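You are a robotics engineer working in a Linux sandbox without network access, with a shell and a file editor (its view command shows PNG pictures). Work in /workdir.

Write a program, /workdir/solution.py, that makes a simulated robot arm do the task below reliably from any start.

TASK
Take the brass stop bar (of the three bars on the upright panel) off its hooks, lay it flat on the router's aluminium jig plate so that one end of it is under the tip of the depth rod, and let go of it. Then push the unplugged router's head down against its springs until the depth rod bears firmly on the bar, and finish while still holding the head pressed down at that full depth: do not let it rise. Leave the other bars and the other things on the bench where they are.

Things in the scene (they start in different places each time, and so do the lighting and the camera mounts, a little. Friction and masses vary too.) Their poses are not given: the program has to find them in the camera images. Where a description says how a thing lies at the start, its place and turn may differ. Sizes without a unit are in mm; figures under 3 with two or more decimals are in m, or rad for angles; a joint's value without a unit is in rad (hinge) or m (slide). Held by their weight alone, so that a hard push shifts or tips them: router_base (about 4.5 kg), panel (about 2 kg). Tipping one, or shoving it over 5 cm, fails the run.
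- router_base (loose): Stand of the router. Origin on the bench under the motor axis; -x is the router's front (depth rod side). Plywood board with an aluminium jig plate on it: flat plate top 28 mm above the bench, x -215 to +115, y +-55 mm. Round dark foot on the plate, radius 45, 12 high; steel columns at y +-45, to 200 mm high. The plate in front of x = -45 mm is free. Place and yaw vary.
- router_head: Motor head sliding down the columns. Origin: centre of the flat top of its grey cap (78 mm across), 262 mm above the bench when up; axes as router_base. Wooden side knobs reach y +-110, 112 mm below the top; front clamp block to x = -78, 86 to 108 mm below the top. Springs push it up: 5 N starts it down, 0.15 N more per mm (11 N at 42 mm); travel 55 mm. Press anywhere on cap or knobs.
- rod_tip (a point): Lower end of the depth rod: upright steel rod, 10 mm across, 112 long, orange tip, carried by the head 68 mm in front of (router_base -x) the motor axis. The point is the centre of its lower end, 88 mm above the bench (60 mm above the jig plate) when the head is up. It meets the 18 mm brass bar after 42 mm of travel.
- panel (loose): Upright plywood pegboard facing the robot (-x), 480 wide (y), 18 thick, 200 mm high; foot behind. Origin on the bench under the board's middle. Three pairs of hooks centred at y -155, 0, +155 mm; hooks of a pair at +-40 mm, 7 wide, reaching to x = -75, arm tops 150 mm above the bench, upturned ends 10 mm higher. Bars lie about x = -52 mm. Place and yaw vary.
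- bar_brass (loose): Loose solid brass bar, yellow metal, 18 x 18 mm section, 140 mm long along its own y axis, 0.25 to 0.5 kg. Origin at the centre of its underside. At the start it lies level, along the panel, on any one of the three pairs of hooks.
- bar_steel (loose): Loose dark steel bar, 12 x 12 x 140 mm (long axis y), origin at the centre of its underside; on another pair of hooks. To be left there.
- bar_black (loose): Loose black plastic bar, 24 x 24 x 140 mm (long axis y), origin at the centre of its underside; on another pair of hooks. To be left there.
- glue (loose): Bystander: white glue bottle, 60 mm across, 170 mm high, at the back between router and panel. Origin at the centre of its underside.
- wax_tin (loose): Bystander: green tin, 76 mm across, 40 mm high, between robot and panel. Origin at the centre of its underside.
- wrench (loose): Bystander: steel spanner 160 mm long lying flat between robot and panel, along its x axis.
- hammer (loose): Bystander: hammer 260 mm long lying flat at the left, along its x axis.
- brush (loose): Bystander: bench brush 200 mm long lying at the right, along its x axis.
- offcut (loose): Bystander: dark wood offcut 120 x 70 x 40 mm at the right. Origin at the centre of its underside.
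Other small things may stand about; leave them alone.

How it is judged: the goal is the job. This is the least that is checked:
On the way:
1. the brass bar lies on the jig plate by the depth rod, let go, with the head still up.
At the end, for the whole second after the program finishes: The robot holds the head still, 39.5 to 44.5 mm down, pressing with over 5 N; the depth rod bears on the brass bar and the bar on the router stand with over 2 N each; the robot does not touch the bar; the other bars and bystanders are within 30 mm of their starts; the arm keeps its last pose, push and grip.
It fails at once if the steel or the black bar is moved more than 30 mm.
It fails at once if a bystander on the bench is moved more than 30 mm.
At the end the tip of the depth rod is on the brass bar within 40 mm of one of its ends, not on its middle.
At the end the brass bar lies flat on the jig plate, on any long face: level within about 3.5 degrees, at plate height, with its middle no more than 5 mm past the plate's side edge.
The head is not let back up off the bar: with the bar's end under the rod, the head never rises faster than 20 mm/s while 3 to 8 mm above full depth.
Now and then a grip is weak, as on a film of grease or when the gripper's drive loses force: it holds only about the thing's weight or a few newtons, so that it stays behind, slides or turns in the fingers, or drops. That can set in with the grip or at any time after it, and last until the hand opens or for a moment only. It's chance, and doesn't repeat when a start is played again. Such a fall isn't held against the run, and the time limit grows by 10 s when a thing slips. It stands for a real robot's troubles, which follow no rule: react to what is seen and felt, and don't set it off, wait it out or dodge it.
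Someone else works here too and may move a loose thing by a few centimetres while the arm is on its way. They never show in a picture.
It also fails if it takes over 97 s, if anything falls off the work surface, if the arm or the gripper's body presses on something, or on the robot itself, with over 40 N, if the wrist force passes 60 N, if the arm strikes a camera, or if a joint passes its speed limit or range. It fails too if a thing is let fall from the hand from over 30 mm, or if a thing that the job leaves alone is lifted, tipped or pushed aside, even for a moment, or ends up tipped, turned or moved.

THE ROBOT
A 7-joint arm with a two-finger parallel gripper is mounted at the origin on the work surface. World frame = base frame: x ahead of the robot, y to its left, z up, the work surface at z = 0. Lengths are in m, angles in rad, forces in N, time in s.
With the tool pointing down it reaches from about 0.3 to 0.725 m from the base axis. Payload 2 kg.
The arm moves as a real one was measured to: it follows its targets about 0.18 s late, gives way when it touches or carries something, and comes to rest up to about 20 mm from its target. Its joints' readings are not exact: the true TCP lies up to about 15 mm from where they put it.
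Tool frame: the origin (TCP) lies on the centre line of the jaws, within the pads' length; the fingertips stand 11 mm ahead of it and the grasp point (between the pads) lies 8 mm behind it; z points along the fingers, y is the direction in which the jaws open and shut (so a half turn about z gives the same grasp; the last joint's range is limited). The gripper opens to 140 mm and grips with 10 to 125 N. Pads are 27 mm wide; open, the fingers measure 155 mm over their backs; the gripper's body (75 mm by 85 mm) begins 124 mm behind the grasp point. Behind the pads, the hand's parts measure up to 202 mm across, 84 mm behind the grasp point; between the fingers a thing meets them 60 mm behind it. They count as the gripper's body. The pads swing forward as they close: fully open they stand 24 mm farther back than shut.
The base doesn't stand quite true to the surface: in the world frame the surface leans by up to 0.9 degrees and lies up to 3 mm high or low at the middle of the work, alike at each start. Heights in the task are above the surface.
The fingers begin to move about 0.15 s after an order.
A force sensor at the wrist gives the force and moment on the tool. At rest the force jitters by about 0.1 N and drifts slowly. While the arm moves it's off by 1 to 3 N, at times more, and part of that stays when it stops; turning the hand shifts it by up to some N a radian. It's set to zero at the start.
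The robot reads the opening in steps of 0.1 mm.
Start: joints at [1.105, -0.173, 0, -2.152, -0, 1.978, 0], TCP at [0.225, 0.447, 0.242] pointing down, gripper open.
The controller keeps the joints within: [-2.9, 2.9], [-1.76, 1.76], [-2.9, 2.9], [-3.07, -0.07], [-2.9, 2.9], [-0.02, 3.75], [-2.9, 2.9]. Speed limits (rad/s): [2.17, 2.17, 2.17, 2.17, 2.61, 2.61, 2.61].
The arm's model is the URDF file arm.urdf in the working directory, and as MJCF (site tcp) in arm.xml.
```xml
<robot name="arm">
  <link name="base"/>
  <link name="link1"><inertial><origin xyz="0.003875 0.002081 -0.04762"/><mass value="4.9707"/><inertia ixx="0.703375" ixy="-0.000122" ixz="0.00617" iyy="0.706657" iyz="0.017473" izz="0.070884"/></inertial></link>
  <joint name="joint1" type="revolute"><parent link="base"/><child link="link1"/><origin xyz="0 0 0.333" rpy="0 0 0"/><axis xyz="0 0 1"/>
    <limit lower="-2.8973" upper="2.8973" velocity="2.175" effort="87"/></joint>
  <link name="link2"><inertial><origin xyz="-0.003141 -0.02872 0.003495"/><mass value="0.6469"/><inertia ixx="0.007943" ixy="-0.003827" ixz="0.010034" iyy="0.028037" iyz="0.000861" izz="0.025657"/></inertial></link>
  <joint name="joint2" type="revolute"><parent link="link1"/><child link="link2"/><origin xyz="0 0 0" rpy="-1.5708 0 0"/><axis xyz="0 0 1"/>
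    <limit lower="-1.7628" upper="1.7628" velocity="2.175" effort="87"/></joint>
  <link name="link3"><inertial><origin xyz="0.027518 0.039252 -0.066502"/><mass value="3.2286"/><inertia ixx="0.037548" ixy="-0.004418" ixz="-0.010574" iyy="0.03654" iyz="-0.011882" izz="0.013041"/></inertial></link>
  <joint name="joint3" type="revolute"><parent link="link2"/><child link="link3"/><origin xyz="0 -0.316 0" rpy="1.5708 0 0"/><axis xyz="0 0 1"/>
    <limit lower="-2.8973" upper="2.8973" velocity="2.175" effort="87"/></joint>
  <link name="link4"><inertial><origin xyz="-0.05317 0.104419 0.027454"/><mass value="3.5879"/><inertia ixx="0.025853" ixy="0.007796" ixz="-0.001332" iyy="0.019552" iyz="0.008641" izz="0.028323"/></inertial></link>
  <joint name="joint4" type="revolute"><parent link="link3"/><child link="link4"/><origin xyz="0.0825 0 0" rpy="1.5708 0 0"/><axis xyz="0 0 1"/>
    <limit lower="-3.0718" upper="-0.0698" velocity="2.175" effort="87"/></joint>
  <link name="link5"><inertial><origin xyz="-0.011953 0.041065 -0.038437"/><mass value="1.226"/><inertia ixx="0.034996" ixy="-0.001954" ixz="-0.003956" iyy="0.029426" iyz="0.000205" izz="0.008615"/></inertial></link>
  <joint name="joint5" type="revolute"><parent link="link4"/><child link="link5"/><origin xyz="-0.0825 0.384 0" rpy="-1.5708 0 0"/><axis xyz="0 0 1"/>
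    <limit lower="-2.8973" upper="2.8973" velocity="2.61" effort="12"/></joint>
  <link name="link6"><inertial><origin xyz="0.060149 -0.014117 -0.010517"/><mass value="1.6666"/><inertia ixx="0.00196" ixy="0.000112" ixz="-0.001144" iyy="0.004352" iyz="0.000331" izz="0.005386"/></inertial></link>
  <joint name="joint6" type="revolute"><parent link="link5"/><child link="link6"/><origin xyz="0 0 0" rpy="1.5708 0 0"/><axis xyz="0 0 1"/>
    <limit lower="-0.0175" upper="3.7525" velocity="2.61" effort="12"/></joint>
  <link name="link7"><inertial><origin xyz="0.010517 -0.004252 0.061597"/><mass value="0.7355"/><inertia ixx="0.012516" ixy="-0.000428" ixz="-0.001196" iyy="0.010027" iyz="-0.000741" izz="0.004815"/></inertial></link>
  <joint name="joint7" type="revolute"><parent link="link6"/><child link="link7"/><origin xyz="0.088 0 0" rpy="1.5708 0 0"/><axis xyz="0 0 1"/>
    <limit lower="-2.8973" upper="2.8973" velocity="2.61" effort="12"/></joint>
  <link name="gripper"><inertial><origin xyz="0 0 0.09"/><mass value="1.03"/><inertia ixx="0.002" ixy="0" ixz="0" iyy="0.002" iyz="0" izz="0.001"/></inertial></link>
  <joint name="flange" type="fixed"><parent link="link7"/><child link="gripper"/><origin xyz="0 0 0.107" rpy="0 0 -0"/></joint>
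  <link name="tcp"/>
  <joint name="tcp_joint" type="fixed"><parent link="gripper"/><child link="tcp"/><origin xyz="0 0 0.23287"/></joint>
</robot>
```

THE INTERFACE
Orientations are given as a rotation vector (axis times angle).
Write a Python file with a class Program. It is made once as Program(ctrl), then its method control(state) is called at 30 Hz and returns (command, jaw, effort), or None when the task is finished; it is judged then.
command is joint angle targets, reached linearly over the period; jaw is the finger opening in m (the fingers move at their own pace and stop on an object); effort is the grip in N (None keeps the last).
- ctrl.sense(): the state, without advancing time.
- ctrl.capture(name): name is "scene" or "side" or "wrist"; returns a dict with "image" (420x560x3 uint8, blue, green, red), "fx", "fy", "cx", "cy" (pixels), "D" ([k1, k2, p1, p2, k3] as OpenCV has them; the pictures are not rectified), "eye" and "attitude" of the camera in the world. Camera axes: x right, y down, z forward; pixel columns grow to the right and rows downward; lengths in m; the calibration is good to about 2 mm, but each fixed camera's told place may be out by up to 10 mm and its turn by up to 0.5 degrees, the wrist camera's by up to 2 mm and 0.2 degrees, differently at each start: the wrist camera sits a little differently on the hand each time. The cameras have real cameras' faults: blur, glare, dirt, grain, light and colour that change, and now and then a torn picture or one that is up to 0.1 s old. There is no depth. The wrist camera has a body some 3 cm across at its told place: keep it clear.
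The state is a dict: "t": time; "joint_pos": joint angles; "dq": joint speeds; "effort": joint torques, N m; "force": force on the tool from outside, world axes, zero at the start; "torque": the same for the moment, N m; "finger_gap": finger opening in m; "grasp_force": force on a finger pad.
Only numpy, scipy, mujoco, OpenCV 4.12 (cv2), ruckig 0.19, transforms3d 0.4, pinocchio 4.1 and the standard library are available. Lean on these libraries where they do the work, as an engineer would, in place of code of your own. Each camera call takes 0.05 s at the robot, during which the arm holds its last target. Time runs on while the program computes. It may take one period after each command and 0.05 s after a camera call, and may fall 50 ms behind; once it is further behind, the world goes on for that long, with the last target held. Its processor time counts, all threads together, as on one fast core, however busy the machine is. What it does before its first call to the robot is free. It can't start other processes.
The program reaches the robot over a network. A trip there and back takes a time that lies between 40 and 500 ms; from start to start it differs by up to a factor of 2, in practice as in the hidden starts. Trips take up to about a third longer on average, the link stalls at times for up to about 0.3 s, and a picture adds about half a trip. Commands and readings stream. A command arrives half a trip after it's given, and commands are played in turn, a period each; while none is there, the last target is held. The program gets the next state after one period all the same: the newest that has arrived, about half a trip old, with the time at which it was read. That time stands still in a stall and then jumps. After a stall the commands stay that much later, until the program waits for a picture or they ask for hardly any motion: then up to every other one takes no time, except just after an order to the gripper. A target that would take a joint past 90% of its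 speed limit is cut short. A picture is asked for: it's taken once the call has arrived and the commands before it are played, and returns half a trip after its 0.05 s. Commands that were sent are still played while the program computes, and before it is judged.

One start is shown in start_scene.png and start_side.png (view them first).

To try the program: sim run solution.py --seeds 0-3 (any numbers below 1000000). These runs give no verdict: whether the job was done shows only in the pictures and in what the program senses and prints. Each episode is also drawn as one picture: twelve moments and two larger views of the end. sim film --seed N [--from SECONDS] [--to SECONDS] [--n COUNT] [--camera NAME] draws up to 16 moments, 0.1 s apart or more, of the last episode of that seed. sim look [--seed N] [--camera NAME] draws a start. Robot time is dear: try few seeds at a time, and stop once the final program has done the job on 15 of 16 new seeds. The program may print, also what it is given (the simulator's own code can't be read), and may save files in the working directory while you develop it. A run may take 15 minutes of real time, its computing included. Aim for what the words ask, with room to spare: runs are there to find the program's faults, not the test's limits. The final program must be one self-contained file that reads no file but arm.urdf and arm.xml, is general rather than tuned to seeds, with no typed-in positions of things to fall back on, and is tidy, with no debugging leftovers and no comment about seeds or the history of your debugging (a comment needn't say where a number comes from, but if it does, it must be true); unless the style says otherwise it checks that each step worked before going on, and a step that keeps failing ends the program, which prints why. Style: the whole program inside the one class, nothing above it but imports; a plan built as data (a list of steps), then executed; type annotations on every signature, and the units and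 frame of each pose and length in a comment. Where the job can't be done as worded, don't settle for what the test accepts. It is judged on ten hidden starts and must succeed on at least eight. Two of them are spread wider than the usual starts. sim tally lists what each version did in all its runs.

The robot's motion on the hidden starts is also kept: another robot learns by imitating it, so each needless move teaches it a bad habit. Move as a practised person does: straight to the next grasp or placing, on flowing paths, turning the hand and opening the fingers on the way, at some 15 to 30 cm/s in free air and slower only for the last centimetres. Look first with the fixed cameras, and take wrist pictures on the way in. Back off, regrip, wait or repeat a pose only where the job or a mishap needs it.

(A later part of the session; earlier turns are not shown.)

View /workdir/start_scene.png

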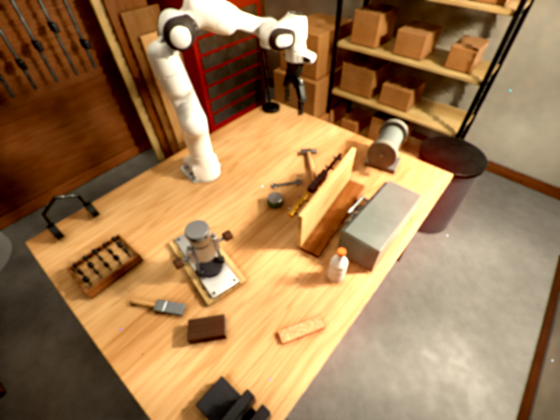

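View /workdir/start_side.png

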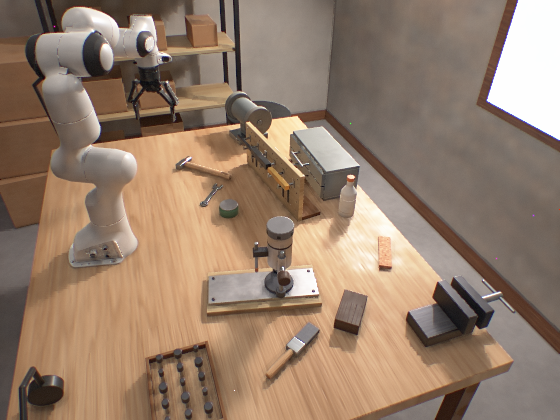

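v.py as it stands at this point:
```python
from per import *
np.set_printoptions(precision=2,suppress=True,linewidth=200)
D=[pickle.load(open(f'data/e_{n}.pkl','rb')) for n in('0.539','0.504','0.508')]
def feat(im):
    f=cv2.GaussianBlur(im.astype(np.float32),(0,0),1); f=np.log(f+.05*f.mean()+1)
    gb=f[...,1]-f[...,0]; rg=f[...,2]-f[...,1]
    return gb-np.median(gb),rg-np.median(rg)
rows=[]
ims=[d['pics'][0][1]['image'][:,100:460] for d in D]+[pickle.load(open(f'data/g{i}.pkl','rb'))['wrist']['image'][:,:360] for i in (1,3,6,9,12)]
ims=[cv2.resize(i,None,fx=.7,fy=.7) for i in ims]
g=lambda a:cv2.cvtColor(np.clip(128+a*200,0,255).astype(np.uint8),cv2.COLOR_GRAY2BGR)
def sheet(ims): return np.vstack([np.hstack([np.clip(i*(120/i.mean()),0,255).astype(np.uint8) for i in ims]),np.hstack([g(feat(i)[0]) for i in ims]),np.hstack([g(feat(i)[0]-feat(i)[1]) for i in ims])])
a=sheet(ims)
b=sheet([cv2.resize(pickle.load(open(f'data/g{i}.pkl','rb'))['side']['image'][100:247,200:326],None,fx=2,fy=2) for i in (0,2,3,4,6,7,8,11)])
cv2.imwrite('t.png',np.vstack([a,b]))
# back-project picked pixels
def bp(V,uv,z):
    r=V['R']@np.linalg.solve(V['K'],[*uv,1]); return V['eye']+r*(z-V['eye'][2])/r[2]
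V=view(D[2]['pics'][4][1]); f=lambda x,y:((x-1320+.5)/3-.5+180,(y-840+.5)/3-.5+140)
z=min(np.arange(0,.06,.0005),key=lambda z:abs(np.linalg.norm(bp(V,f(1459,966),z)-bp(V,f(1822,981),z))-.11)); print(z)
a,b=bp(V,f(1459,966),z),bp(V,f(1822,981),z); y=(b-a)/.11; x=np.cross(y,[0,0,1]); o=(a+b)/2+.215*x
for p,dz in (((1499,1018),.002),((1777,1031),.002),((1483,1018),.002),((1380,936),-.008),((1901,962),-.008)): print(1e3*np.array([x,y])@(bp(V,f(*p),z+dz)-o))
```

```bash
cd /workdir; cat > solution.py <<'E'
import itertools
from collections.abc import Callable, Generator, Sequence
from types import SimpleNamespace
from typing import Any

import cv2
import mujoco
import numpy as np
import ruckig
from numpy.typing import ArrayLike
from scipy.optimize import least_squares
from scipy.spatial.transform import Rotation


class Program:
    """Lay the brass bar under the router's depth rod, then press the head down onto it.

    Lengths are in m, angles in rad and forces in N unless a comment says otherwise.
    A pose is [x, y, z, yaw, pitch, roll], in the world frame unless a comment names another.
    Panel and router frames are those of the task (panel, router_base).
    Bar frame: origin at the bar's centre, x along it, z up.
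    Hand frame: origin at the TCP, z back up the fingers, y along the jaws' travel,
    x away from the wrist camera.
    """

    # A step yields once per control period and returns what went wrong, or None.
    Step = Generator[None, None, str | None]

    PERIOD = 1 / 30  # s

    # Shapes, in mm in the thing's own frame: kind, x, y and z extents, then the weights that
    # the top edges and the other edges have when the shape is matched to a picture.
    ROUTER = [
        ("box", -215, 115, -55, 55, 20, 28, 1.0, 0.0),  # jig plate
        ("box", -220, 120, -80, 80, 0, 20, 0.7, 0.3),  # plywood board
        ("box", -78, -35, -11, 11, 154, 176, 0.7, 0.7),  # clamp block
        ("box", -16, 16, 80, 110, 134, 166, 0.3, 0.3),  # knobs
        ("box", -16, 16, -110, -80, 134, 166, 0.3, 0.3),
        ("cylinder", -45, 45, -45, 45, 28, 40, 0.7, 0.7),  # foot
        ("cylinder", -39, 39, -39, 39, 236, 262, 1.5, 1.0),  # cap
        ("cylinder", -37, 37, -37, 37, 110, 236, 0.0, 0.4),  # motor
        ("cylinder", -73, -63, -5, 5, 88, 200, 0.7, 0.7),  # depth rod
        *[("cylinder", -6, 6, y - 6, y + 6, 40, 200, 0.0, 0.0) for y in (-45, 45)],  # columns
        *[("cylinder", -204, -194, y - 5, y + 5, 28, 30, 2.0, 0.0) for y in (-43, 43)],  # screws
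    ]
    BOARD = [
        ("box", -9, 9, -240, 240, 0, 200, 1.0, 0.7),  # pegboard
        ("box", 9, 95, -240, 240, 0, 12, 0.7, 0.3),  # its foot
    ]
    HOOKS = [("box", -75, -9, y - 3.5, y + 3.5, 143, 150, 1.0, 0.0)
             for y in (-195, -115, -40, 40, 115, 195)]
    HUNG_BARS = [("box", -61, -43, y - 70, y + 70, 150, 168, 0.6, 0.3) for y in (-155, 0, 155)]
    BAR = [("box", -70, 70, -9, 9, -9, 9, 1.0, 0.4)]
    HAND = [
        ("box", -14, 14, -30, 30, -11, 50, 0.0, 0.0),  # pads at the approach opening
        ("box", -18, 18, -66, 66, 55, 132, 0.0, 0.0),  # linkage
        ("cylinder", -42, 42, -42, 42, 132, 233, 0.0, 0.0),  # gripper body
        ("box", -100, -40, -45, 45, 195, 235, 0.0, 0.0),  # camera
        ("cylinder", -65, 65, -65, 65, 233, 400, 0.0, 0.0),  # wrist
    ]

    # Poses (m, rad) of a bar on each pair of hooks, panel frame.
    SLOTS = [np.array([-0.052, y, 0.159, np.pi / 2, 0, 0]) for y in (-0.155, 0.0, 0.155)]
    # Pose of the hand in the bar frame; the lean keeps the gripper's body off the clamp block.
    GRASP = np.array([-0.002, 0, 0.005, 0, -0.1, 0])
    # Router frame (m, rad): the laid bar, the hand while it looks at the plate, the rod's tip
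    # at full depth, and the hand with shut fingertips on the raised cap.
    LAID = np.array([-0.124, 0, 0.037, 0, 0, 0])
    PLATE_LOOK = np.array([-0.185, 0, 0.14, 0, -0.1, 0])
    ROD = np.array([-0.068, 0, 0.046, 0, 0, 0])
    ON_CAP = np.array([0, 0, 0.273, 0, 0, 0])
    UP = np.array([0, 0, 1.0, 0, 0, 0])  # 1 m along z, for adding to a pose
    HOVER = 0.085  # m above the grasp, where the last picture of the bar is taken
    CLEAR_HEIGHT = 0.31  # m, world z of a TCP that passes over everything on the bench
    DEPTH = 0.042  # m of head travel until the rod meets the bar
    OPENING = 0.045  # m between the pads; fits between the bar and the pegboard
    GRIP = 60.0  # N
    BAR_WEIGHT = 3.7  # N, mid-range
    PRESS = 21.0  # N on the cap, of which the springs take about 11

    # The arm's give and stiction, fitted to its joint readings: joint stiffness (N m/rad),
    # stiffness at the flange (N/m, N m/rad), joint friction and standing torque error (N m).
    JOINT_STIFFNESS = np.diag([40.0, 30, 50, 25, 35, 25, 10])
    FLANGE_STIFFNESS = np.diag([400.0, 400, 400, 15, 15, 15])
    FRICTION = np.array([0.55, 0.35, 0.0, 0.75, 0.64, 0.76, 0.44])
    TORQUE_BIAS = np.array([0.2, -1.5, 0.5, 1.2, 0.0, 0.18, 0.07])
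    TOOL_AXES = np.diag([1.0, -1.0, -1.0])  # tool frame in the hand frame

    def __init__(self, ctrl: Any) -> None:
        cv2.setNumThreads(1)
        self.ctrl = ctrl
        self.arm = mujoco.MjModel.from_xml_path("arm.xml")
        self.arm_data = mujoco.MjData(self.arm)
        panel = self.BOARD + self.HUNG_BARS
        self.shapes = {  # the number is the spacing of the edge samples, m
            "router sketch": self._shape(self.ROUTER[:9], 0.03),
            "router": self._shape(self.ROUTER, 0.008),
            "panel sketch": self._shape(panel, 0.04),
            "panel": self._shape(panel + self.HOOKS, 0.01),
            "bare panel": self._shape(self.BOARD + self.HOOKS, 0.006),
            "bar sketch": self._shape(self.BAR, 0.012),
            "bar": self._shape(self.BAR, 0.004),
        }
        bodies = "".join(f"<body><freejoint/>{self._geoms(parts)}</body>"
                         for parts in (self.HAND, panel + self.HOOKS, self.ROUTER))
        self.scene = mujoco.MjModel.from_xml_string(
            f'<mujoco><default><geom margin="0.04"/></default><worldbody>{bodies}</worldbody></mujoco>')
        self.scene.geom_contype[len(self.HAND):] = 0
        self.scene_data = mujoco.MjData(self.scene)

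        # Poses found in the pictures (world), and the bar's pose in the hand frame.
        self.router = self.panel = self.bar = self.held = np.zeros(6)
        self.bar_is = "hung"  # or "lying", or "lost" somewhere near self.bar
        self.brassiness = np.zeros(3)  # colour evidence for each pair of hooks

        self.state = ctrl.sense()
        self.joints = np.array(self.state["joint_pos"])  # rad, where the arm is meant to be
        self.pose = self._hand_pose(self.joints)  # the same, as a pose of the hand
        self.heading = np.zeros(7)  # -1 to 1: the way each joint last moved
        self.load = 0.0  # N expected on the hand, world z
        self.trim = self._tracking_offset() * -1  # rad, added to the joint targets
        self.jaw = self.state["finger_gap"]  # m

        # Each step: name, action, the step to go back to if it fails, failures allowed.
        plan = [
            ("survey", self._survey, "survey", 3),
            ("find the bar", self._find_bar, "find the bar", 5),
            ("grip the bar", self._grip_bar, "find the bar", 4),
            ("carry the bar", self._carry_bar, "find the bar", 4),
            ("lay the bar", self._lay_bar, "find the bar", 3),
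            ("check the bar", self._check_bar, "find the bar", 3),
            ("press the head", self._press_head, "check the bar", 2),
        ]
        self.script = self._execute(plan)

    def control(self, state: dict[str, Any]) -> tuple[np.ndarray, float, float] | None:
        self.state = state
        try:
            next(self.script)
        except StopIteration:
            return None
        command = self.joints + self._tracking_offset() + self.trim
        return np.clip(command, *self.arm.jnt_range.T), self.jaw, self.GRIP

    def _execute(self, plan: list[tuple[str, Callable[[], Step], str, int]]) -> Step:
        names = [step[0] for step in plan]
        failures = dict.fromkeys(names, 0)
        index = 0
        while index < len(plan):
            name, action, fallback, allowed = plan[index]
            fault = yield from action()
            if fault is None:
                index += 1
                continue
            failures[name] += 1
            print(f"{self.state['t']:.1f} s, {name}: {fault}")
            if failures[name] > allowed:
                print(f"Giving up: '{name}' failed {failures[name]} times.")
                return fault
            index = names.index(fallback)
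        return None

    # ------------------------------------------------------------------ steps

    def _survey(self) -> Step:
        """Find router and panel with the fixed cameras, and judge which bar is the brass one."""
        views = [self._view(name) for name in ("side", "scene")]
        routers, router_match = self._find_on_bench("router", views)
        panels, panel_match = self._find_on_bench("panel", views)
        if min(router_match, panel_match) < 0.12:
            yield from self._hold(0.2)
            return "the fixed cameras do not show both the router and the panel"
        self.router, self.panel = routers.mean(0), panels.mean(0)
        self.brassiness = 0.3 * self._slot_colours(views[0], panels[0])
        self.bar = self._compose(self.panel, self.SLOTS[self.brassiness.argmax()])
        return None

    def _find_bar(self) -> Step:
        """Bring the open hand over the bar and measure the bar with the wrist camera."""
        self.jaw, self.load = self.OPENING, 0.0
        if self.bar_is == "lost" and (fault := (yield from self._search_for_bar())):
            return fault
        for _ in range(4):
            hover = self._grasp_pose() + self.HOVER * self.UP
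            yield from self._move(self._route(hover))
            view = yield from self._look()
            if self.bar_is == "hung":
                if not self._sight_panel(view):
                    yield from self._survey()
                    continue
                self.brassiness += self._slot_colours(view, self.panel)
                self.bar = self._compose(self.panel, self.SLOTS[self.brassiness.argmax()])
                if np.linalg.norm(self.bar[:2] - hover[:2]) > 0.09:
                    continue
            if not self._sight_bar(view):
                if np.linalg.norm(self.bar[:2] - hover[:2]) > 0.02:
                    continue
                break
            if np.linalg.norm(self._grasp_pose()[:2] - hover[:2]) < 0.04:
                return None
        self.bar_is = "lost"
        return "the brass bar is not where it was expected"

    def _search_for_bar(self) -> Step:
        """Look down for a fallen bar: where it was lost, then before the panel and the router."""
        spots = [self.bar, self._compose(self.panel, [-0.14, 0, 0, 0, 0, 0]),
                 self._compose(self.router, [-0.2, 0, 0, 0, 0, 0])]  # m, panel and router frames
        for spot in spots:
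            # The camera, 78 mm behind the TCP along hand x, comes over the spot.
            yaw = self.pose[3]
            over = [spot[0], spot[1], self.CLEAR_HEIGHT, yaw, 0, 0]
            yield from self._move(self._route(self._compose(over, [0.06, 0, 0, 0, 0, 0])))
            if self._spot_bar((yield from self._look()), spot):
                return None
        return "the fallen bar is nowhere to be seen"

    def _grip_bar(self) -> Step:
        grasp = self._grasp_pose()
        rest = self.state["force"][2]
        yield from self._move([grasp + 0.055 * self.UP, grasp], creep=0.015)
        yield from self._settle()
        if self.state["force"][2] - rest > 5:
            yield from self._move([grasp + self.HOVER * self.UP])
            return "the fingers met something on the way down"
        if np.linalg.norm(self._hand_pose()[:3] - grasp[:3]) > 0.005:
            self._retrim()
            yield from self._hold(0.3)
        self.jaw = 0.0
        yield from self._until(lambda: self.state["grasp_force"] > 0.4 * self.GRIP, 1.5)
        if not self._holding():
            self.jaw = self.OPENING
            yield from self._hold(0.35)
            yield from self._move([grasp + self.HOVER * self.UP])
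            return "the fingers did not close on the bar"
        self.held = self._relative(self._hand_pose(), self.bar) * [1, 0, 1, 0, 1, 0]
        return None

    def _carry_bar(self) -> Step:
        """Lift the bar clear, swing it to the front of the plate and measure both there."""
        start = self.pose.copy()
        look = self._compose(self.router, self.PLATE_LOOK)
        if self.bar_is == "hung":
            lifted = start + 0.07 * self.UP
            path = [lifted, look + 0.08 * self.UP, look]
        else:
            lifted = start + self.HOVER * self.UP
            path = [lifted, *self._route(look, lifted)]
        self.load = -self.BAR_WEIGHT
        for _ in range(4):
            if not (yield from self._move(path, self._holding)):
                return self._note_loss(start)
            view = yield from self._look()
            if not self._holding():
                return self._note_loss(start)
            found = self._sight_router(view)
            if not found:
                self._resurvey_router()
            look = self._compose(self.router, self.PLATE_LOOK)
            if found and np.linalg.norm(look[:2] - self.pose[:2]) < 0.05:
                break
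            path = [look]
        self._sight_held_bar(view)
        return None

    def _lay_bar(self) -> Step:
        """Bring the bar's end in under the rod, set it down and let go."""
        laid = self._compose(self.router, self.LAID)
        down = self._compose(laid, self._relative(self.held, np.zeros(6)))
        # Router frame, m: the way in passes below the rod's tip and stays above the foot.
        back = self._compose(self.router, [-1, 0, 0, 0, 0, 0]) - self.router
        path = [down + 0.03 * back + 0.03 * self.UP, down + 0.002 * back + 0.014 * self.UP, down]
        hanging = self.state["force"][2]
        if not (yield from self._move(path, self._holding, creep=0.015, stop=False)):
            return self._note_loss(None)
        yield from self._shift(0.0, 0.0, 0.25)
        yield from self._settle()
        for _ in range(3):
            if self.state["force"][2] - hanging > 1.5 or not self._holding():
                break
            yield from self._shift(-0.005, 0.0, 0.2)
            yield from self._settle()
        self.bar, self.bar_is = laid, "lying"
        self.jaw = self.OPENING
        yield from self._hold(0.35)
        return None

    def _check_bar(self) -> Step:
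        """Rise to just over the cap, shutting the fingers, and see the bar's end under the rod."""
        over = self._compose(self.router, self.ON_CAP + 0.035 * self.UP)
        path = [over]
        if self.pose[2] < self.router[2] + 0.15:
            path = [self._compose(self.router, [-0.135, 0, 0.13, 0, -0.1, 0]),  # m, router frame
                    self._compose(self.router, [-0.115, 0, 0.325, 0, -0.05, 0]), over]
        yield from self._move(path, shut_above=self.router[2] + 0.15)
        for _ in range(3):
            view = yield from self._look()
            laid = self._relative(self.router, self.bar)
            if self._sight_router(view):
                self.bar = self._compose(self.router, laid)
                if self._sight_bar(view):
                    break
        else:
            self.bar_is = "lost"
            return "the bar is not to be seen on the plate"
        rod = self._relative(self.bar, self._compose(self.router, self.ROD))  # bar frame
        if not (0.033 < abs(rod[0]) < 0.068 and abs(rod[1]) < 0.008):
            return f"the rod is not over the bar's end: {np.round(rod[:2] * 1e3)} mm from its middle"
        return None

    def _press_head(self) -> Step:
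        """Push the cap down until the rod bears on the bar, and stay there."""
        touch = self._compose(self.router, self.ON_CAP)
        rest = self.state["force"][2]
        felt = []  # world z (m) of the TCP whenever the springs push back

        def follow_springs() -> bool:
            depth = touch[2] - self.pose[2]
            self.load = float(np.interp(depth, [-0.004, 0.002, self.DEPTH], [0, 5, 11.3]))
            if self.state["force"][2] - rest > 3.5:
                felt.append(self._hand_pose()[2])
            return True

        yield from self._move([touch + 0.01 * self.UP, touch - self.DEPTH * self.UP],
                              follow_springs, creep=self.DEPTH + 0.005)
        yield from self._shift(0.0, self.PRESS, 0.5, follow_springs)
        yield from self._settle()
        for _ in range(4):
            lacking = self.PRESS - (self.state["force"][2] - rest)
            if lacking < 4:
                break
            yield from self._shift(0.0, self.load + min(lacking, 7), 0.4)
            yield from self._settle()
        push = self.state["force"][2] - rest
        depth = max(felt, default=touch[2]) - self._hand_pose()[2]
        if push > self.PRESS - 5 and abs(depth - self.DEPTH) < 0.007:
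            print(f"Done: holding the head {depth * 1e3:.0f} mm down with {push:.0f} N.")
            return None
        yield from self._shift(0.012, 5.0, 3.0)  # eases the head off gently
        yield from self._shift(self.DEPTH, 0.0, 1.0)
        return f"the head stopped {depth * 1e3:.0f} mm down under {push:.0f} N"

    def _holding(self) -> bool:
        return 0.013 < self.state["finger_gap"] < 0.028

    def _note_loss(self, grasp: np.ndarray | None) -> str:
        """Remember where the bar left the hand; close to the grasp it has only stayed behind."""
        if grasp is None or np.linalg.norm(self.halted_at[:2] - grasp[:2]) > 0.03:
            self.bar, self.bar_is = self.halted_at, "lost"
        return "the bar slipped out of the fingers"

    # --------------------------------------------------------------- planning

    def _grasp_pose(self) -> np.ndarray:
        """The hand's pose for taking the bar: the usual grasp if there is room for it."""
        if self.bar_is == "hung":
            # Panel frame, m: the pads must pass between the two hooks.
            along = self._relative(self.panel, self.bar)[1]
            off_centre = along - min((slot[1] for slot in self.SLOTS), key=lambda y: abs(y - along))
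            shift = np.clip(off_centre, -0.012, 0.012) - off_centre
            return self._compose(self.bar, self.GRASP + [shift, 0, 0, 0, 0, 0])
        options = []
        for turn, shift, lean, roll in itertools.product(
                (0, np.pi), (0, -0.02, -0.04), (0, 0.2), (0, -0.2, 0.2, -0.4, 0.4)):
            bar = self._compose(self.bar, [0, 0, 0, turn, 0, 0])
            grasp = self._compose(bar, self.GRASP + [shift, 0, 0.01 * abs(roll), 0, -lean, roll])
            twist = abs(grasp[3] - np.arctan2(grasp[1], grasp[0]))
            room = min(self._clearance(grasp + height * self.UP) for height in (0.03, self.HOVER))
            cost = (300 * max(0.015 - room, 0) + 30 * abs(shift) + 3 * lean + 5 * abs(roll)
                    + 0.15 * twist + 10 * (twist > 2.6))
            options.append((cost, grasp))
        return min(options, key=lambda option: option[0])[1]

    def _route(self, goal: np.ndarray, start: np.ndarray | None = None) -> list[np.ndarray]:
        """Waypoints to the goal: straight if the way is clear, else over panel and router."""
        start = self.pose if start is None else start
        needed = min(0.025, 0.8 * self._clearance(start), 0.8 * self._clearance(goal))
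        if all(self._clearance(pose) >= needed for pose in np.linspace(start, goal, 20)):
            return [goal]
        return [pose + max(self.CLEAR_HEIGHT - pose[2], 0) * self.UP for pose in (start, goal)] + [goal]

    def _clearance(self, hand: np.ndarray) -> float:
        """Distance (m, at most 0.04) from the hand at this pose to the panel and the router."""
        for body, pose in enumerate((hand, self.panel, self.router)):
            quat = Rotation.from_euler("ZYX", pose[3:]).as_quat(scalar_first=True)
            self.scene_data.qpos[7 * body:7 * body + 7] = [*pose[:3], *quat]
        mujoco.mj_kinematics(self.scene, self.scene_data)
        mujoco.mj_collision(self.scene, self.scene_data)
        return float(np.min(self.scene_data.contact.dist, initial=0.04))

    # ----------------------------------------------------------------- motion

    def _move(self, waypoints: list[np.ndarray], keep_on: Callable[[], bool] | None = None,
              creep: float = 0.0, stop: bool = True,
              shut_above: float = np.inf) -> Generator[None, None, bool]:
        """Flow through the waypoints, slowly for the last `creep` m; brake if keep_on fails.

        The fingers shut once the TCP is higher than `shut_above` (m, world z).
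        """
        curve = self._round_corners([self.pose, *waypoints])
        steps = np.diff(curve, axis=0)
        # A radian of turn takes as long as 0.18 m of travel.
        arc = np.r_[0, np.cumsum(np.maximum(np.linalg.norm(steps[:, :3], axis=1),
                                            0.18 * np.linalg.norm(steps[:, 3:], axis=1)) + 1e-9)]
        timing, goal, now = ruckig.Ruckig(1, self.PERIOD), ruckig.InputParameter(1), ruckig.OutputParameter(1)
        goal.max_acceleration, goal.max_jerk = [0.7], [4.0]
        legs = [(arc[-1], 0.0, 0.28)]  # end of the leg (m), speed there and top speed (m/s)
        if creep:
            legs = [(arc[-1] - creep, 0.05, 0.2)] * (arc[-1] > creep + 0.01) + [(arc[-1], 0.0, 0.05)]
        unbroken = True
        for end, end_speed, top_speed in legs:
            goal.target_position, goal.target_velocity, goal.max_velocity = [end], [end_speed], [top_speed]
            result = ruckig.Result.Working
            while result == ruckig.Result.Working:
                if unbroken and keep_on is not None and not keep_on():
                    unbroken, self.halted_at = False, self._hand_pose()
                    goal.control_interface = ruckig.ControlInterface.Velocity
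                    goal.target_velocity, goal.max_acceleration, goal.max_jerk = [0.0], [1.5], [12.0]
                result = timing.update(goal, now)
                now.pass_to_input(goal)
                self._aim(np.array([np.interp(now.new_position[0], arc, axis) for axis in curve.T]))
                if self.pose[2] > shut_above:
                    self.jaw = 0.0
                yield
            if not unbroken:
                break
        return unbroken

    @staticmethod
    def _round_corners(poses: list[np.ndarray]) -> np.ndarray:
        """Dense poses along a polyline whose corners are cut by parabolas at most 70 mm long a side."""
        u = np.linspace(0, 1, 25)[:, None]
        curve = [poses[0][None]]
        for before, corner, after in zip(poses, poses[1:], poses[2:]):
            enter, leave = (corner + (other - corner)
                            * min(0.5, 0.07 / (np.linalg.norm((other - corner)[:3]) + 1e-9))
                            for other in (before, after))
            curve.append((1 - u) ** 2 * enter + 2 * u * (1 - u) * corner + u ** 2 * leave)
        return np.vstack([*curve, poses[-1]])

    def _shift(self, rise: float, load: float, seconds: float,
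               each: Callable[[], Any] | None = None) -> Step:
        """Smoothly raise the hand (m, world z) and change the load it is braced for (N)."""
        pose, first = self.pose, self.load
        for u in np.linspace(0, 1, round(seconds / self.PERIOD) + 1)[1:]:
            if each is not None:
                each()
            blend = u * u * (3 - 2 * u)
            self._aim(pose + blend * rise * self.UP)
            self.load = first + blend * (load - first)
            yield

    def _hold(self, seconds: float) -> Step:
        yield from self._until(lambda: False, seconds)

    def _until(self, done: Callable[[], bool], seconds: float) -> Step:
        for _ in range(round(seconds / self.PERIOD)):
            if done():
                break
            yield

    def _settle(self) -> Step:
        """Wait until the readings show the arm at rest."""
        yield from self._hold(0.25)
        yield from self._until(lambda: np.abs(self.state["dq"]).max() < 0.02, 1.5)

    def _look(self) -> Generator[None, None, SimpleNamespace]:
        """Take a wrist picture as the arm comes to rest."""
        yield from self._hold(0.3)
        view = self._view("wrist")
        self.state = self.ctrl.sense()
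        view.hand = self._hand_pose()
        if np.abs(self.state["dq"]).max() < 0.06:
            self._retrim()
        return view

    def _retrim(self) -> None:
        """Take the error that is left at rest out of the coming targets."""
        self.trim = np.clip(self.trim + self.joints - self.state["joint_pos"], -0.05, 0.05)

    def _aim(self, pose: np.ndarray) -> None:
        """Solve the joints for the hand's next pose, with the elbow kept in the arm's plane."""
        wanted = self._rotation(pose) @ self.TOOL_AXES
        joints = self.joints.copy()
        low, high = self.arm.jnt_range.T
        for _ in range(3):
            position, axes = self._forward(joints)
            jacobian = self._jacobian(position)
            jacobian[:, 2] = 0
            error = np.r_[pose[:3] - position, Rotation.from_matrix(wanted @ axes.T).as_rotvec()]
            step = np.linalg.solve(jacobian.T @ jacobian + 1e-4 * np.eye(7), jacobian.T @ error)
            joints = np.clip(joints + step, low + 0.05, high - 0.05)
        self.heading = np.clip(self.heading + np.clip((joints - self.joints) / 0.002, -0.4, 0.4), -1, 1)
        self.joints, self.pose = joints, pose

    def _tracking_offset(self) -> np.ndarray:
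        """How far (rad) the targets must lead the joints to overcome friction and the load."""
        position, _ = self._forward(self.joints)
        flange = self._jacobian(self.arm_data.body("gripper").xpos)
        stiffness = self.JOINT_STIFFNESS + flange.T @ self.FLANGE_STIFFNESS @ flange
        torque = self.TORQUE_BIAS + self.FRICTION * self.heading - self.load * self._jacobian(position)[2]
        return np.linalg.solve(stiffness, torque)

    def _forward(self, joints: np.ndarray) -> tuple[np.ndarray, np.ndarray]:
        """Position (m) and axes of the tool frame in the world."""
        self.arm_data.qpos[:] = joints
        mujoco.mj_kinematics(self.arm, self.arm_data)
        mujoco.mj_comPos(self.arm, self.arm_data)
        tcp = self.arm_data.site("tcp")
        return tcp.xpos.copy(), tcp.xmat.reshape(3, 3).copy()

    def _jacobian(self, point: np.ndarray) -> np.ndarray:
        """Jacobian of a point (m, world) of the hand, at the joints last given to _forward."""
        jacobian = np.zeros((6, 7))
        mujoco.mj_jac(self.arm, self.arm_data, jacobian[:3], jacobian[3:], point, self.arm.body("gripper").id)
        return jacobian

    def _hand_pose(self, joints: np.ndarray | None = None) -> np.ndarray:
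        """Pose of the hand at the given joints, by default those last read."""
        position, axes = self._forward(self.state["joint_pos"] if joints is None else joints)
        return self._as_pose(position, axes @ self.TOOL_AXES)

    # ------------------------------------------------------------------ poses

    @staticmethod
    def _rotation(pose: ArrayLike) -> np.ndarray:
        return Rotation.from_euler("ZYX", np.asarray(pose)[..., 3:]).as_matrix()

    @staticmethod
    def _as_pose(position: np.ndarray, axes: np.ndarray) -> np.ndarray:
        """The yaw is taken within half a turn of the position's bearing, as the last joint needs."""
        yaw, pitch, roll = Rotation.from_matrix(axes).as_euler("ZYX")
        bearing = np.arctan2(position[1], abs(position[0]))
        return np.r_[position, bearing + (yaw - bearing + np.pi) % (2 * np.pi) - np.pi, pitch, roll]

    def _compose(self, frame: ArrayLike, local: ArrayLike) -> np.ndarray:
        """The pose that `local`, given in `frame`, has outside that frame."""
        axes = self._rotation(frame)
        return self._as_pose(frame[:3] + axes @ local[:3], axes @ self._rotation(local))

    def _relative(self, frame: np.ndarray, pose: np.ndarray) -> np.ndarray:
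        """The pose as seen in `frame`."""
        axes = self._rotation(frame).T
        return self._as_pose(axes @ (pose[:3] - frame[:3]), axes @ self._rotation(pose))

    # --------------------------------------------------------- finding things

    def _find_on_bench(self, name: str, views: list[SimpleNamespace]) -> tuple[np.ndarray, float]:
        """Search the arm's whole reach for a thing that roughly faces the robot.

        Returns its pose by each fixed camera (their calibrations differ) and how well it matches.
        """
        sketch, shape = self.shapes[name + " sketch"], self.shapes[name]
        layers = [self._grid([0.56, 0, 0, yaw, 0, 0], [0.27, 0.56], [31, 63])
                  for yaw in np.arange(-1.2, 1.01, 0.1)]
        scores = np.concatenate([sum(self._match(sketch, view, layer, 3) for view in views) for layer in layers])
        results = []
        for pose in self._peaks(np.vstack(layers), scores, 5):
            poses = self._grid(pose, [0.02, 0.02, 0, 0.08], [7, 7, 1, 7])
            pose = poses[sum(self._match(shape, view, poses, 2) for view in views).argmax()]
            poses = self._grid(pose, [0.016, 0.016, 0, 0.03], [9, 9, 1, 5])
            scores = np.array([self._match(shape, view, poses, 0) for view in views])
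            results.append((poses[scores.argmax(1)], float(scores.max(1).mean())))
        return max(results, key=lambda result: result[1])

    def _resurvey_router(self) -> None:
        routers, match = self._find_on_bench("router", [self._view(name) for name in ("side", "scene")])
        if match > 0.12:
            self.router = routers.mean(0)

    def _sight_panel(self, view: SimpleNamespace) -> bool:
        pose = self._track(self.shapes["panel"], view, self.panel)
        pose, support = self._refine(self.shapes["bare panel"], view, pose, [0.02, 0.02, 0.01, 0.1, 0.01, 0.01])
        if support > 0.45:
            self.panel = pose
        return support > 0.45

    def _sight_router(self, view: SimpleNamespace) -> bool:
        pose = self._track(self.shapes["router"], view, self.router)
        pose, support = self._refine(self.shapes["router"], view, pose, [0.02, 0.02, 0.01, 0.1, 0.01, 0.01])
        if support > 0.45:
            self.router = pose
        return support > 0.45

    def _track(self, shape: SimpleNamespace, view: SimpleNamespace, pose: np.ndarray) -> np.ndarray:
        """The best match within some 7 cm of a pose: the thing may have been moved since."""
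        poses = self._grid(pose * [1, 1, 1, 1, 0, 0], [0.07, 0.07, 0.01, 0.2], [15, 15, 2, 9])
        results = []
        for pose in self._peaks(poses, self._match(shape, view, poses, 5), 4):
            near = self._grid(pose, [0.008, 0.008, 0.012, 0.04], [5, 5, 5, 5])
            pose = near[self._match(shape, view, near, 2).argmax()]
            near = self._grid(pose, [0.003, 0.003, 0.004, 0.012], [5, 5, 3, 3])
            scores = self._match(shape, view, near, 0)
            results.append((scores.max(), near[scores.argmax()]))
        return max(results, key=lambda result: result[0])[1]

    def _slot_colours(self, view: SimpleNamespace, panel: np.ndarray) -> np.ndarray:
        """For each pair of hooks: above 0 if its bar looks yellow, below if grey, 0 if unseen."""
        line = np.linspace([-0.06, 0, 0.007], [0.06, 0, 0.007], 25)  # m, bar frame
        colours = []
        for slot in self.SLOTS:
            pixels = self._project(view, self._place(line, self._compose(panel, slot)))
            colours.append(np.clip(self._sample(view.yellow, pixels) + 0.1 * self._sample(view.free, pixels),
                                   -0.3, 0.3).mean())
        return np.array(colours)

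    def _sight_bar(self, view: SimpleNamespace) -> bool:
        """Measure the bar within a few centimetres of where it is thought to be."""
        local = self._grid(np.zeros(6), [0.04, 0.028, 0, 0.3], [21, 15, 1, 13])  # bar frame
        poses = local + self.bar
        poses[:, :3] = self._place(local[:, :3], self.bar)
        # On hooks or plate the height is known from the fit of what the bar lies on.
        on_plate = abs(self._relative(self.router, self.bar)[2] - self.LAID[2]) < 0.004
        slack = 0.0005 if self.bar_is == "hung" or on_plate else 0.005
        pose, quality = self._fit_bar(view, poses, [0.02, 0.02, slack, 0.2, 6 * slack, 0.002])
        if quality > 0.5:
            self.bar = pose
        return quality > 0.5

    def _sight_held_bar(self, view: SimpleNamespace) -> None:
        """Measure how the bar sits between the pads now."""
        local = self._grid(self.held, [0.03, 0.002, 0, 0, 0.6], [21, 3, 1, 1, 13])  # hand frame
        poses = np.c_[self._place(local[:, :3], view.hand), Rotation.from_matrix(
            self._rotation(view.hand) @ self._rotation(local)).as_euler("ZYX")]
        pose, quality = self._fit_bar(view, poses, [0.01, 0.01, 0.001, 0.02, 0.1, 0.002])
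        if quality > 0.5:
            held = self._relative(view.hand, pose)
            turned = abs(held[4] - self.held[4]) > 0.15  # less is within the picture's doubt
            self.held = np.r_[held[:2], self.held[2], 0, held[4] if turned else self.held[4], 0]

    def _spot_bar(self, view: SimpleNamespace, spot: np.ndarray) -> bool:
        """Search one picture for the bar on the bench around a spot, on the plate and on the hooks."""
        # What it may lie on: centre (world pose), half extents (m) of the area searched.
        areas = [("lying", np.array([spot[0], spot[1], 0.009 + self.panel[2], 0, 0, 0]), [0.24, 0.24]),
                 ("lying", self._compose(self.router, [-0.13, 0, 0.037, 0, 0, 0]), [0.09, 0.06]),
                 ("hung", self._compose(self.panel, self.SLOTS[1]), [0.22, 0.024])]
        results = []
        for bar_is, centre, (length, width) in areas:
            local = self._grid(np.zeros(6), [length, width], [round(length / 0.003), round(width / 0.003)])
            places = np.c_[self._place(local[:, :3], centre), local[:, 3:]]
            turns = np.arange(-0.3, 0.31, 0.075) if bar_is == "hung" else np.arange(-1.57, 1.57, 0.075)
            layers = [places + [0, 0, 0, centre[3] + turn, 0, 0] for turn in turns]
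            scores = np.concatenate([self._match_bar(self.shapes["bar sketch"], view, layer, 2) for layer in layers])
            for pose in self._peaks(np.vstack(layers), scores, 3):
                poses = self._grid(pose, [0.006, 0.006, 0.008, 0.05], [7, 7, 3, 5])
                pose, quality = self._fit_bar(view, poses, [0.02, 0.02, 0.005, 0.2, 0.03, 0.002])
                results.append((quality, pose, bar_is))
        quality, pose, bar_is = max(results, key=lambda result: result[0])
        if quality > 0.5:
            self.bar, self.bar_is = pose, bar_is
            if bar_is == "hung":
                self.brassiness = np.array([float(np.linalg.norm(self._compose(self.panel, slot)[:2] - pose[:2]) < 0.08)
                                            for slot in self.SLOTS])
        return quality > 0.5

    def _fit_bar(self, view: SimpleNamespace, poses: np.ndarray, doubt: list[float]) -> tuple[np.ndarray, float]:
        """Refine the best of the poses; the quality (0 to 1) needs both edges and colour to agree."""
        scores = np.zeros(len(poses))
        for yaw in np.unique(poses[:, 3].round(1)):
            alike = poses[:, 3].round(1) == yaw
            scores[alike] = self._match_bar(self.shapes["bar sketch"], view, poses[alike], 2)
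        pose, support = self._refine(self.shapes["bar"], view, poses[scores.argmax()], doubt)
        return pose, support * float(np.interp(self._bar_colour(view, pose[None])[0], [0, 0.08, 0.4], [0, 0.85, 1]))

    def _match_bar(self, shape: SimpleNamespace, view: SimpleNamespace, poses: np.ndarray, reach: int) -> np.ndarray:
        return self._match(shape, view, poses, reach) + 2 * np.minimum(self._bar_colour(view, poses), 0.5)

    def _bar_colour(self, view: SimpleNamespace, poses: np.ndarray) -> np.ndarray:
        """How much yellower than the bench a bar at each pose would be, less any yellow around it."""
        # Bar frame, m: points on the top face, then points beside it and beyond its ends.
        inside = [[x, y, 0.009] for x in np.linspace(-0.064, 0.064, 7) for y in (-0.004, 0.004)]
        around = [[x, y, 0] for x, y in itertools.product((-0.05, 0, 0.05), (-0.022, 0.022))]
        around += [[x, 0, 0] for x in (-0.095, -0.082, 0.082, 0.095)]
        yellow = self._sample(view.yellow, self._project_all(view, np.array(inside + around), poses))
        return yellow[:, :len(inside)].mean(1) - np.maximum(yellow[:, len(inside):], 0).mean(1)

    # ------------------------------------------- matching shapes to a picture

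    @staticmethod
    def _geoms(parts: list[tuple]) -> str:
        """The parts as MJCF geoms."""
        xml = ""
        for kind, *extents, _, _ in parts:
            box = np.reshape(extents, (3, 2)) / 1e3
            size = np.ptp(box, axis=1)[[0, 1, 2] if kind == "box" else [0, 2]] / 2
            xml += f'<geom type="{kind}" pos="{" ".join(map(str, box.mean(1)))}" size="{" ".join(map(str, size))}"/>'
        return xml

    def _shape(self, parts: list[tuple], spacing: float) -> SimpleNamespace:
        """Edge samples (rows of point in m, direction, weight; own frame) and a solid to cast rays at."""
        rows, cylinders = [], []
        for kind, *extents, top, other in parts:
            box = np.reshape(extents, (3, 2)) / 1e3
            if kind == "box":
                for a, b in itertools.combinations(np.array(list(itertools.product(*box))), 2):
                    if np.count_nonzero(a != b) == 1:
                        rows += self._edge(a, b, spacing, top if a[2] == b[2] == box[2, 1] else other)
                continue
            centre, radius = box.mean(1)[:2], np.ptp(box[0]) / 2
            for angle in np.linspace(0, 2 * np.pi, max(8, round(2 * np.pi * radius / spacing)), endpoint=False):
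                c, s = np.cos(angle), np.sin(angle)
                rows += [[*(centre + [radius * c, radius * s]), z, -s, c, 0, weight]
                         for z, weight in zip(box[2], (other, top))]
            cylinders.append((centre, radius, np.array(self._edge(*np.outer(box[2], [0, 0, 1]), spacing, other))))
        model = mujoco.MjModel.from_xml_string(f"<mujoco><worldbody>{self._geoms(parts)}</worldbody></mujoco>")
        data = mujoco.MjData(model)
        mujoco.mj_forward(model, data)
        return SimpleNamespace(edges=np.array(rows), cylinders=cylinders, model=model, data=data)

    @staticmethod
    def _edge(a: np.ndarray, b: np.ndarray, spacing: float, weight: float) -> list[list[float]]:
        length = np.linalg.norm(b - a)
        count = max(1, round(length / spacing))
        return [[*(a + (b - a) * (k + 0.5) / count), *((b - a) / length), weight] for k in range(count)]

    def _outline(self, shape: SimpleNamespace, view: SimpleNamespace,
                 pose: np.ndarray) -> tuple[np.ndarray, np.ndarray, np.ndarray]:
        """The edge samples that the thing itself does not hide: points (m, own frame), normals
        in the picture, and weights."""
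        eye = (view.eye - pose[:3]) @ self._rotation(pose)
        rows = [shape.edges]
        for centre, radius, side in shape.cylinders:
            away = eye[:2] - centre
            spread = np.arccos(radius / max(np.linalg.norm(away), radius))
            for angle in np.arctan2(away[1], away[0]) + np.array([-spread, spread]):
                rows.append(side + np.r_[centre + [radius * np.cos(angle), radius * np.sin(angle)], np.zeros(5)])
        rows = np.vstack(rows)
        rows = rows[rows[:, 6] > 0]
        rays = rows[:, :3] - eye
        distance = np.linalg.norm(rays, axis=1)
        hit = np.zeros(len(rows))
        mujoco.mj_multiRay(shape.model, shape.data, eye, (rays / distance[:, None]).ravel(), None, 1, -1,
                           np.zeros(len(rows), np.int32), hit, None, len(rows), 10.0)
        rows = rows[(hit < 0) | (hit > distance - 0.002)]
        points = rows[:, :3]
        along = (self._project(view, self._place(points + 1e-3 * rows[:, 3:6], pose))
                 - self._project(view, self._place(points, pose)))
        length = np.linalg.norm(along, axis=1) + 1e-9
        return points, along[:, ::-1] * [1, -1] / length[:, None], rows[:, 6] * length / length.max()

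    def _match(self, shape: SimpleNamespace, view: SimpleNamespace, poses: np.ndarray, reach: int) -> np.ndarray:
        """For poses of much the same turn: how well edges within `reach` pixels follow the outline."""
        points, normals, weights = self._outline(shape, view, poses.mean(0))
        if reach not in view.spread:
            disc = cv2.getStructuringElement(cv2.MORPH_ELLIPSE, (2 * reach + 1,) * 2)
            maps = [cv2.GaussianBlur(cv2.dilate(edge, disc), (0, 0), 0.6 * reach) if reach else edge
                    for edge in view.edges]
            view.spread[reach] = np.vstack([(edge - edge.mean()) * view.free for edge in maps])
        height, count = view.free.shape[0], len(view.edges)
        layer = np.round(np.arctan2(normals[:, 1], normals[:, 0]) * count / np.pi) % count
        pixels = self._project_all(view, points, poses)
        pixels[..., 1] = np.clip(pixels[..., 1], 0, height - 1) + (layer * height).astype(np.float32)
        return self._sample(view.spread[reach], pixels) @ (weights / weights.sum()).astype(np.float32)

    def _refine(self, shape: SimpleNamespace, view: SimpleNamespace, guess: np.ndarray,
                doubt: list[float]) -> tuple[np.ndarray, float]:
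        """Pull the outline onto the picture's edges; `doubt` is the guess's spread (m, rad).

        Returns the pose and the share of the outline in view that lies on an edge.
        """
        pose, support = guess, 0.0
        for reach in (4.0, 2.5, 1.5):  # pixels
            points, normals, weights = self._outline(shape, view, pose)
            pixels = self._project(view, self._place(points, pose))
            seen = self._sample(view.free, pixels) > 0.99
            if seen.sum() < 20:
                return guess, 0.0
            points, normals, weights, pixels = points[seen], normals[seen], weights[seen], pixels[seen]
            offsets = np.arange(-reach - 1, reach + 1.01, 0.25)
            probes = pixels[:, None] + offsets[:, None] * normals[:, None]
            slope = np.linalg.norm(sum(self._sample(view.slopes[axis], probes) * normals[:, axis, None, None]
                                       for axis in (0, 1)), axis=2)
            crest = (slope[:, 1:-1] >= slope[:, :-2]) & (slope[:, 1:-1] > slope[:, 2:])
            crests = slope[:, 1:-1] * crest
            best = (crests * np.exp(-0.5 * (offsets[1:-1] / reach) ** 2)).argmax(1)
            strength = crests[np.arange(len(best)), best] / self._sample(view.grain, pixels)
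            trust = strength ** 2 / (1 + strength ** 2)
            found = pixels + offsets[1:-1][best, None] * normals

            def misses(trial: np.ndarray) -> np.ndarray:
                return ((self._project(view, self._place(points, trial)) - found) * normals).sum(1)

            def residuals(trial: np.ndarray) -> np.ndarray:
                miss = misses(trial)
                return np.r_[np.sqrt(weights) * trust * miss / np.sqrt(1 + (2 * miss / reach) ** 2),
                             (trial - guess) / doubt]

            pose = least_squares(residuals, pose, x_scale=doubt, max_nfev=6).x
            support = float(np.average((trust > 0.4) & (np.abs(misses(pose)) < 1.5), weights=weights))
        return pose, support

    def _view(self, camera: str) -> SimpleNamespace:
        """Take a picture and turn it into maps that do not depend on its exposure."""
        shot = self.ctrl.capture(camera)
        matrix = np.array([[shot["fx"], 0, shot["cx"]], [0, shot["fy"], shot["cy"]], [0, 0, 1]])
        image = cv2.undistort(shot["image"], matrix, np.asarray(shot["D"])).astype(np.float32)
        image = cv2.GaussianBlur(image, (0, 0), 0.8)
        free = np.zeros(image.shape[:2], np.float32)  # 1 where the picture shows the scene
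        free[4:-4, 4:-4] = 1
        if camera == "wrist":
            self._mask_fingers(free)
        level = float(image.mean())
        logarithm = np.log(image + np.float32(0.1 * level + 1))
        yellow = cv2.GaussianBlur(logarithm[..., 1] - logarithm[..., 0], (0, 0), 0.7)
        yellow = (yellow - np.median(yellow[::3, ::3][free[::3, ::3] > 0])) * free

        # Colour structure tensor, scaled by the local contrast and split into 12 directions.
        gx, gy = (cv2.Sobel(logarithm, -1, *order, scale=1 / 8) for order in ((1, 0), (0, 1)))
        add = np.ones((1, 3), np.float32)
        xx, xy, yy = (cv2.GaussianBlur(cv2.transform(term, add), (0, 0), 0.7) for term in (gx * gx, gx * gy, gy * gy))
        contrast = np.sqrt(xx + yy)
        floor = 1.5 * np.median(contrast[::4, ::4]) + 0.7 * cv2.blur(contrast, (21, 21)) + 1e-4
        size, angle = cv2.cartToPolar(xx - yy, 2 * xy)
        size /= xx + yy + floor ** 2
        edges = [size * np.square(np.square(np.maximum(np.cos(angle - np.float32(k * np.pi / 6)), 0)))
                 for k in range(12)]

        slopes = [cv2.Sobel(image, -1, *order, scale=1 / 8) for order in ((1, 0), (0, 1))]
        grain = 2 * np.median(contrast[::4, ::4]) * (cv2.blur(cv2.transform(image, add / 3), (9, 9)) + 0.1 * level + 1)
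        return SimpleNamespace(
            eye=np.asarray(shot["eye"]), lens=matrix @ Rotation.from_rotvec(shot["attitude"]).as_matrix().T,
            free=free, yellow=yellow, edges=edges, spread={}, slopes=slopes, grain=grain + 1e-3)

    def _mask_fingers(self, free: np.ndarray) -> None:
        """Blank the fingers in a wrist picture; their outlines (pixels) shift with the opening."""
        half = 775 * self.ctrl.sense()["finger_gap"]
        left = [(293 - half, 224), (316 - half, 224), (319 - half, 270), (352 - 0.8 * half, 380),
                (360, 380), (360, 420), (115 - half, 420), (248 - half, 271), (282 - half, 250)]
        right = [(305 + half, 224), (328 + half, 224), (352 + half, 262), (392 + half, 270),
                 (545 + half, 420), (340, 420), (340, 380), (338 + 0.8 * half, 380), (304 + half, 270)]
        for outline in (left, right):
            cv2.fillPoly(free, [np.int32(outline)], 0)

    def _place(self, points: np.ndarray, pose: np.ndarray) -> np.ndarray:
        """World positions (m) of points given in the frame of a pose."""
        return points @ self._rotation(pose).T + pose[:3]

    @staticmethod
    def _project(view: SimpleNamespace, points: np.ndarray) -> np.ndarray:
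        """Pixels of world points (m)."""
        rays = (points - view.eye) @ view.lens.T
        return rays[:, :2] / rays[:, 2:]

    def _project_all(self, view: SimpleNamespace, points: np.ndarray, poses: np.ndarray) -> np.ndarray:
        """Pixels of a thing's points (m, own frame) at each of many poses."""
        turned = poses[:1] if (poses[:, 3:] == poses[0, 3:]).all() else poses
        rays = (view.lens @ self._rotation(turned)).astype(np.float32) @ points.T.astype(np.float32)
        rays = rays + ((poses[:, :3] - view.eye) @ view.lens.T).astype(np.float32)[..., None]
        return cv2.merge([rays[:, 0] / rays[:, 2], rays[:, 1] / rays[:, 2]])

    @staticmethod
    def _sample(image: np.ndarray, pixels: np.ndarray) -> np.ndarray:
        """The image's values at a list or a table of pixels; 0 outside it."""
        table = np.asarray(pixels, np.float32).reshape(-1, pixels.shape[-2], 2)
        values = cv2.remap(image, table, None, cv2.INTER_LINEAR)
        return values if pixels.ndim == 3 else values[0]

    @staticmethod
    def _grid(centre: ArrayLike, spans: Sequence[float], counts: Sequence[int]) -> np.ndarray:
        """Poses around a centre, reaching `spans` (m, rad) to each side in its first coordinates."""
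        axes = [np.linspace(-span, span, count) for span, count in zip(spans, counts)]
        axes += [[0.0]] * (6 - len(axes))
        return np.stack(np.meshgrid(*axes, indexing="ij"), -1).reshape(-1, 6) + centre

    @staticmethod
    def _peaks(poses: np.ndarray, scores: np.ndarray, count: int) -> list[np.ndarray]:
        """The best few poses that differ by at least 25 mm or 0.15 rad."""
        order = np.argsort(-scores)[:2000]
        poses, peaks = poses[order], []
        while len(poses) and len(peaks) < count:
            peaks.append(poses[0])
            poses = poses[(np.abs(poses - poses[0])[:, :4] > [0.025, 0.025, 1, 0.15]).any(1)]
        return peaks
E
sed -i 's/self.trim = self._tracking_offset() \* -1 /self.trim = np.zeros(7) /' solution.py
cat > off.py <<'E'
import pickle,cv2,numpy as np,time,importlib
from solution import Program
np.set_printoptions(precision=3,suppress=True,linewidth=200)
class C:
    def __init__(s): s.st=pickle.load(open('data/g0.pkl','rb'))['s']; s.shots={}
    def sense(s): return s.st
    def capture(s,n): return s.shots[n]
c=C(); P=Program(c)
def mkview(shot,st=None,name='wrist'):
    c.shots[name]=shot
    if st is not None: c.st=st; P.state=st
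    v=P._view(name); v.hand=P._hand_pose()
    K=np.array([[shot['fx'],0,shot['cx']],[0,shot['fy'],shot['cy']],[0,0,1]])
    im=cv2.undistort(shot['image'],K,shot['D']); v.im=np.clip(im*(125/im[:260].mean()),0,255).astype(np.uint8); return v
def draw(v,items,z=2):
    im=v.im.copy(); im[v.free==0]=im[v.free==0]//2+np.uint8([60,0,0]); im=cv2.resize(im,None,fx=z,fy=z,interpolation=2)
    for (n,p),col in zip(items,[(0,255,0),(0,0,255),(255,0,255),(255,255,0)]):
        pts,_,_=P._outline(P.shapes[n],v,p)
        for q in P._project(v,P._place(pts,p)):
            if abs(q).max()<2000: cv2.circle(im,tuple(np.round((q+.5)*z-.5).astype(int)),1,col,-1)
    return im
def spy(name):
    f=getattr(P,name)
    def g(*a):
        r=f(*a); print('    ',name,r); return r
    setattr(P,name,g)
if __name__=='__main__':
    for i in range(14):
        d=pickle.load(open(f'data/g{i}.pkl','rb')); t=time.time(); vs=[mkview(d[n],None,n) for n in('side','scene')]
        r,a=P._find_on_bench('router',vs); p,b=P._find_on_bench('panel',vs)
        print(i,r.mean(0)[[0,1,3]],p.mean(0)[[0,1,3]],round(a,2),round(b,2),P._slot_colours(vs[0],p[0]),P._slot_colours(vs[1],p[1]),round(time.time()-t,2))
    spy('_refine'); rows=[]
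    for n in('0.539','0.504','0.508'):
        d=pickle.load(open(f'data/e_{n}.pkl','rb')); ims=[]
        for tag,shot,st in d['pics']:
            t=time.time(); P.router=np.r_[d['r'],0,0];P.panel=np.r_[d['p'],0,0]; v=mkview(shot,st); print(n,tag)
            if tag[0]=='p':
                P._sight_panel(v); col=P._slot_colours(v,P.panel); P.bar=P._compose(P.panel,P.SLOTS[col.argmax()]); print(col,P._sight_bar(v),P._relative(P.panel,P.bar)); it=[('bare panel',P.panel),('bar',P.bar)]
            else: P._sight_router(v); it=[('router',P.router)]
            print(time.time()-t)
            ims.append(draw(v,it)[:700,300:800])
        rows.append(np.hstack([ims[k] for k in (1,2,3,4)]))
    cv2.imwrite('t.png',np.vstack(rows))
E
export OMP_NUM_THREADS=1 OPENBLAS_NUM_THREADS=1; python off.py
```

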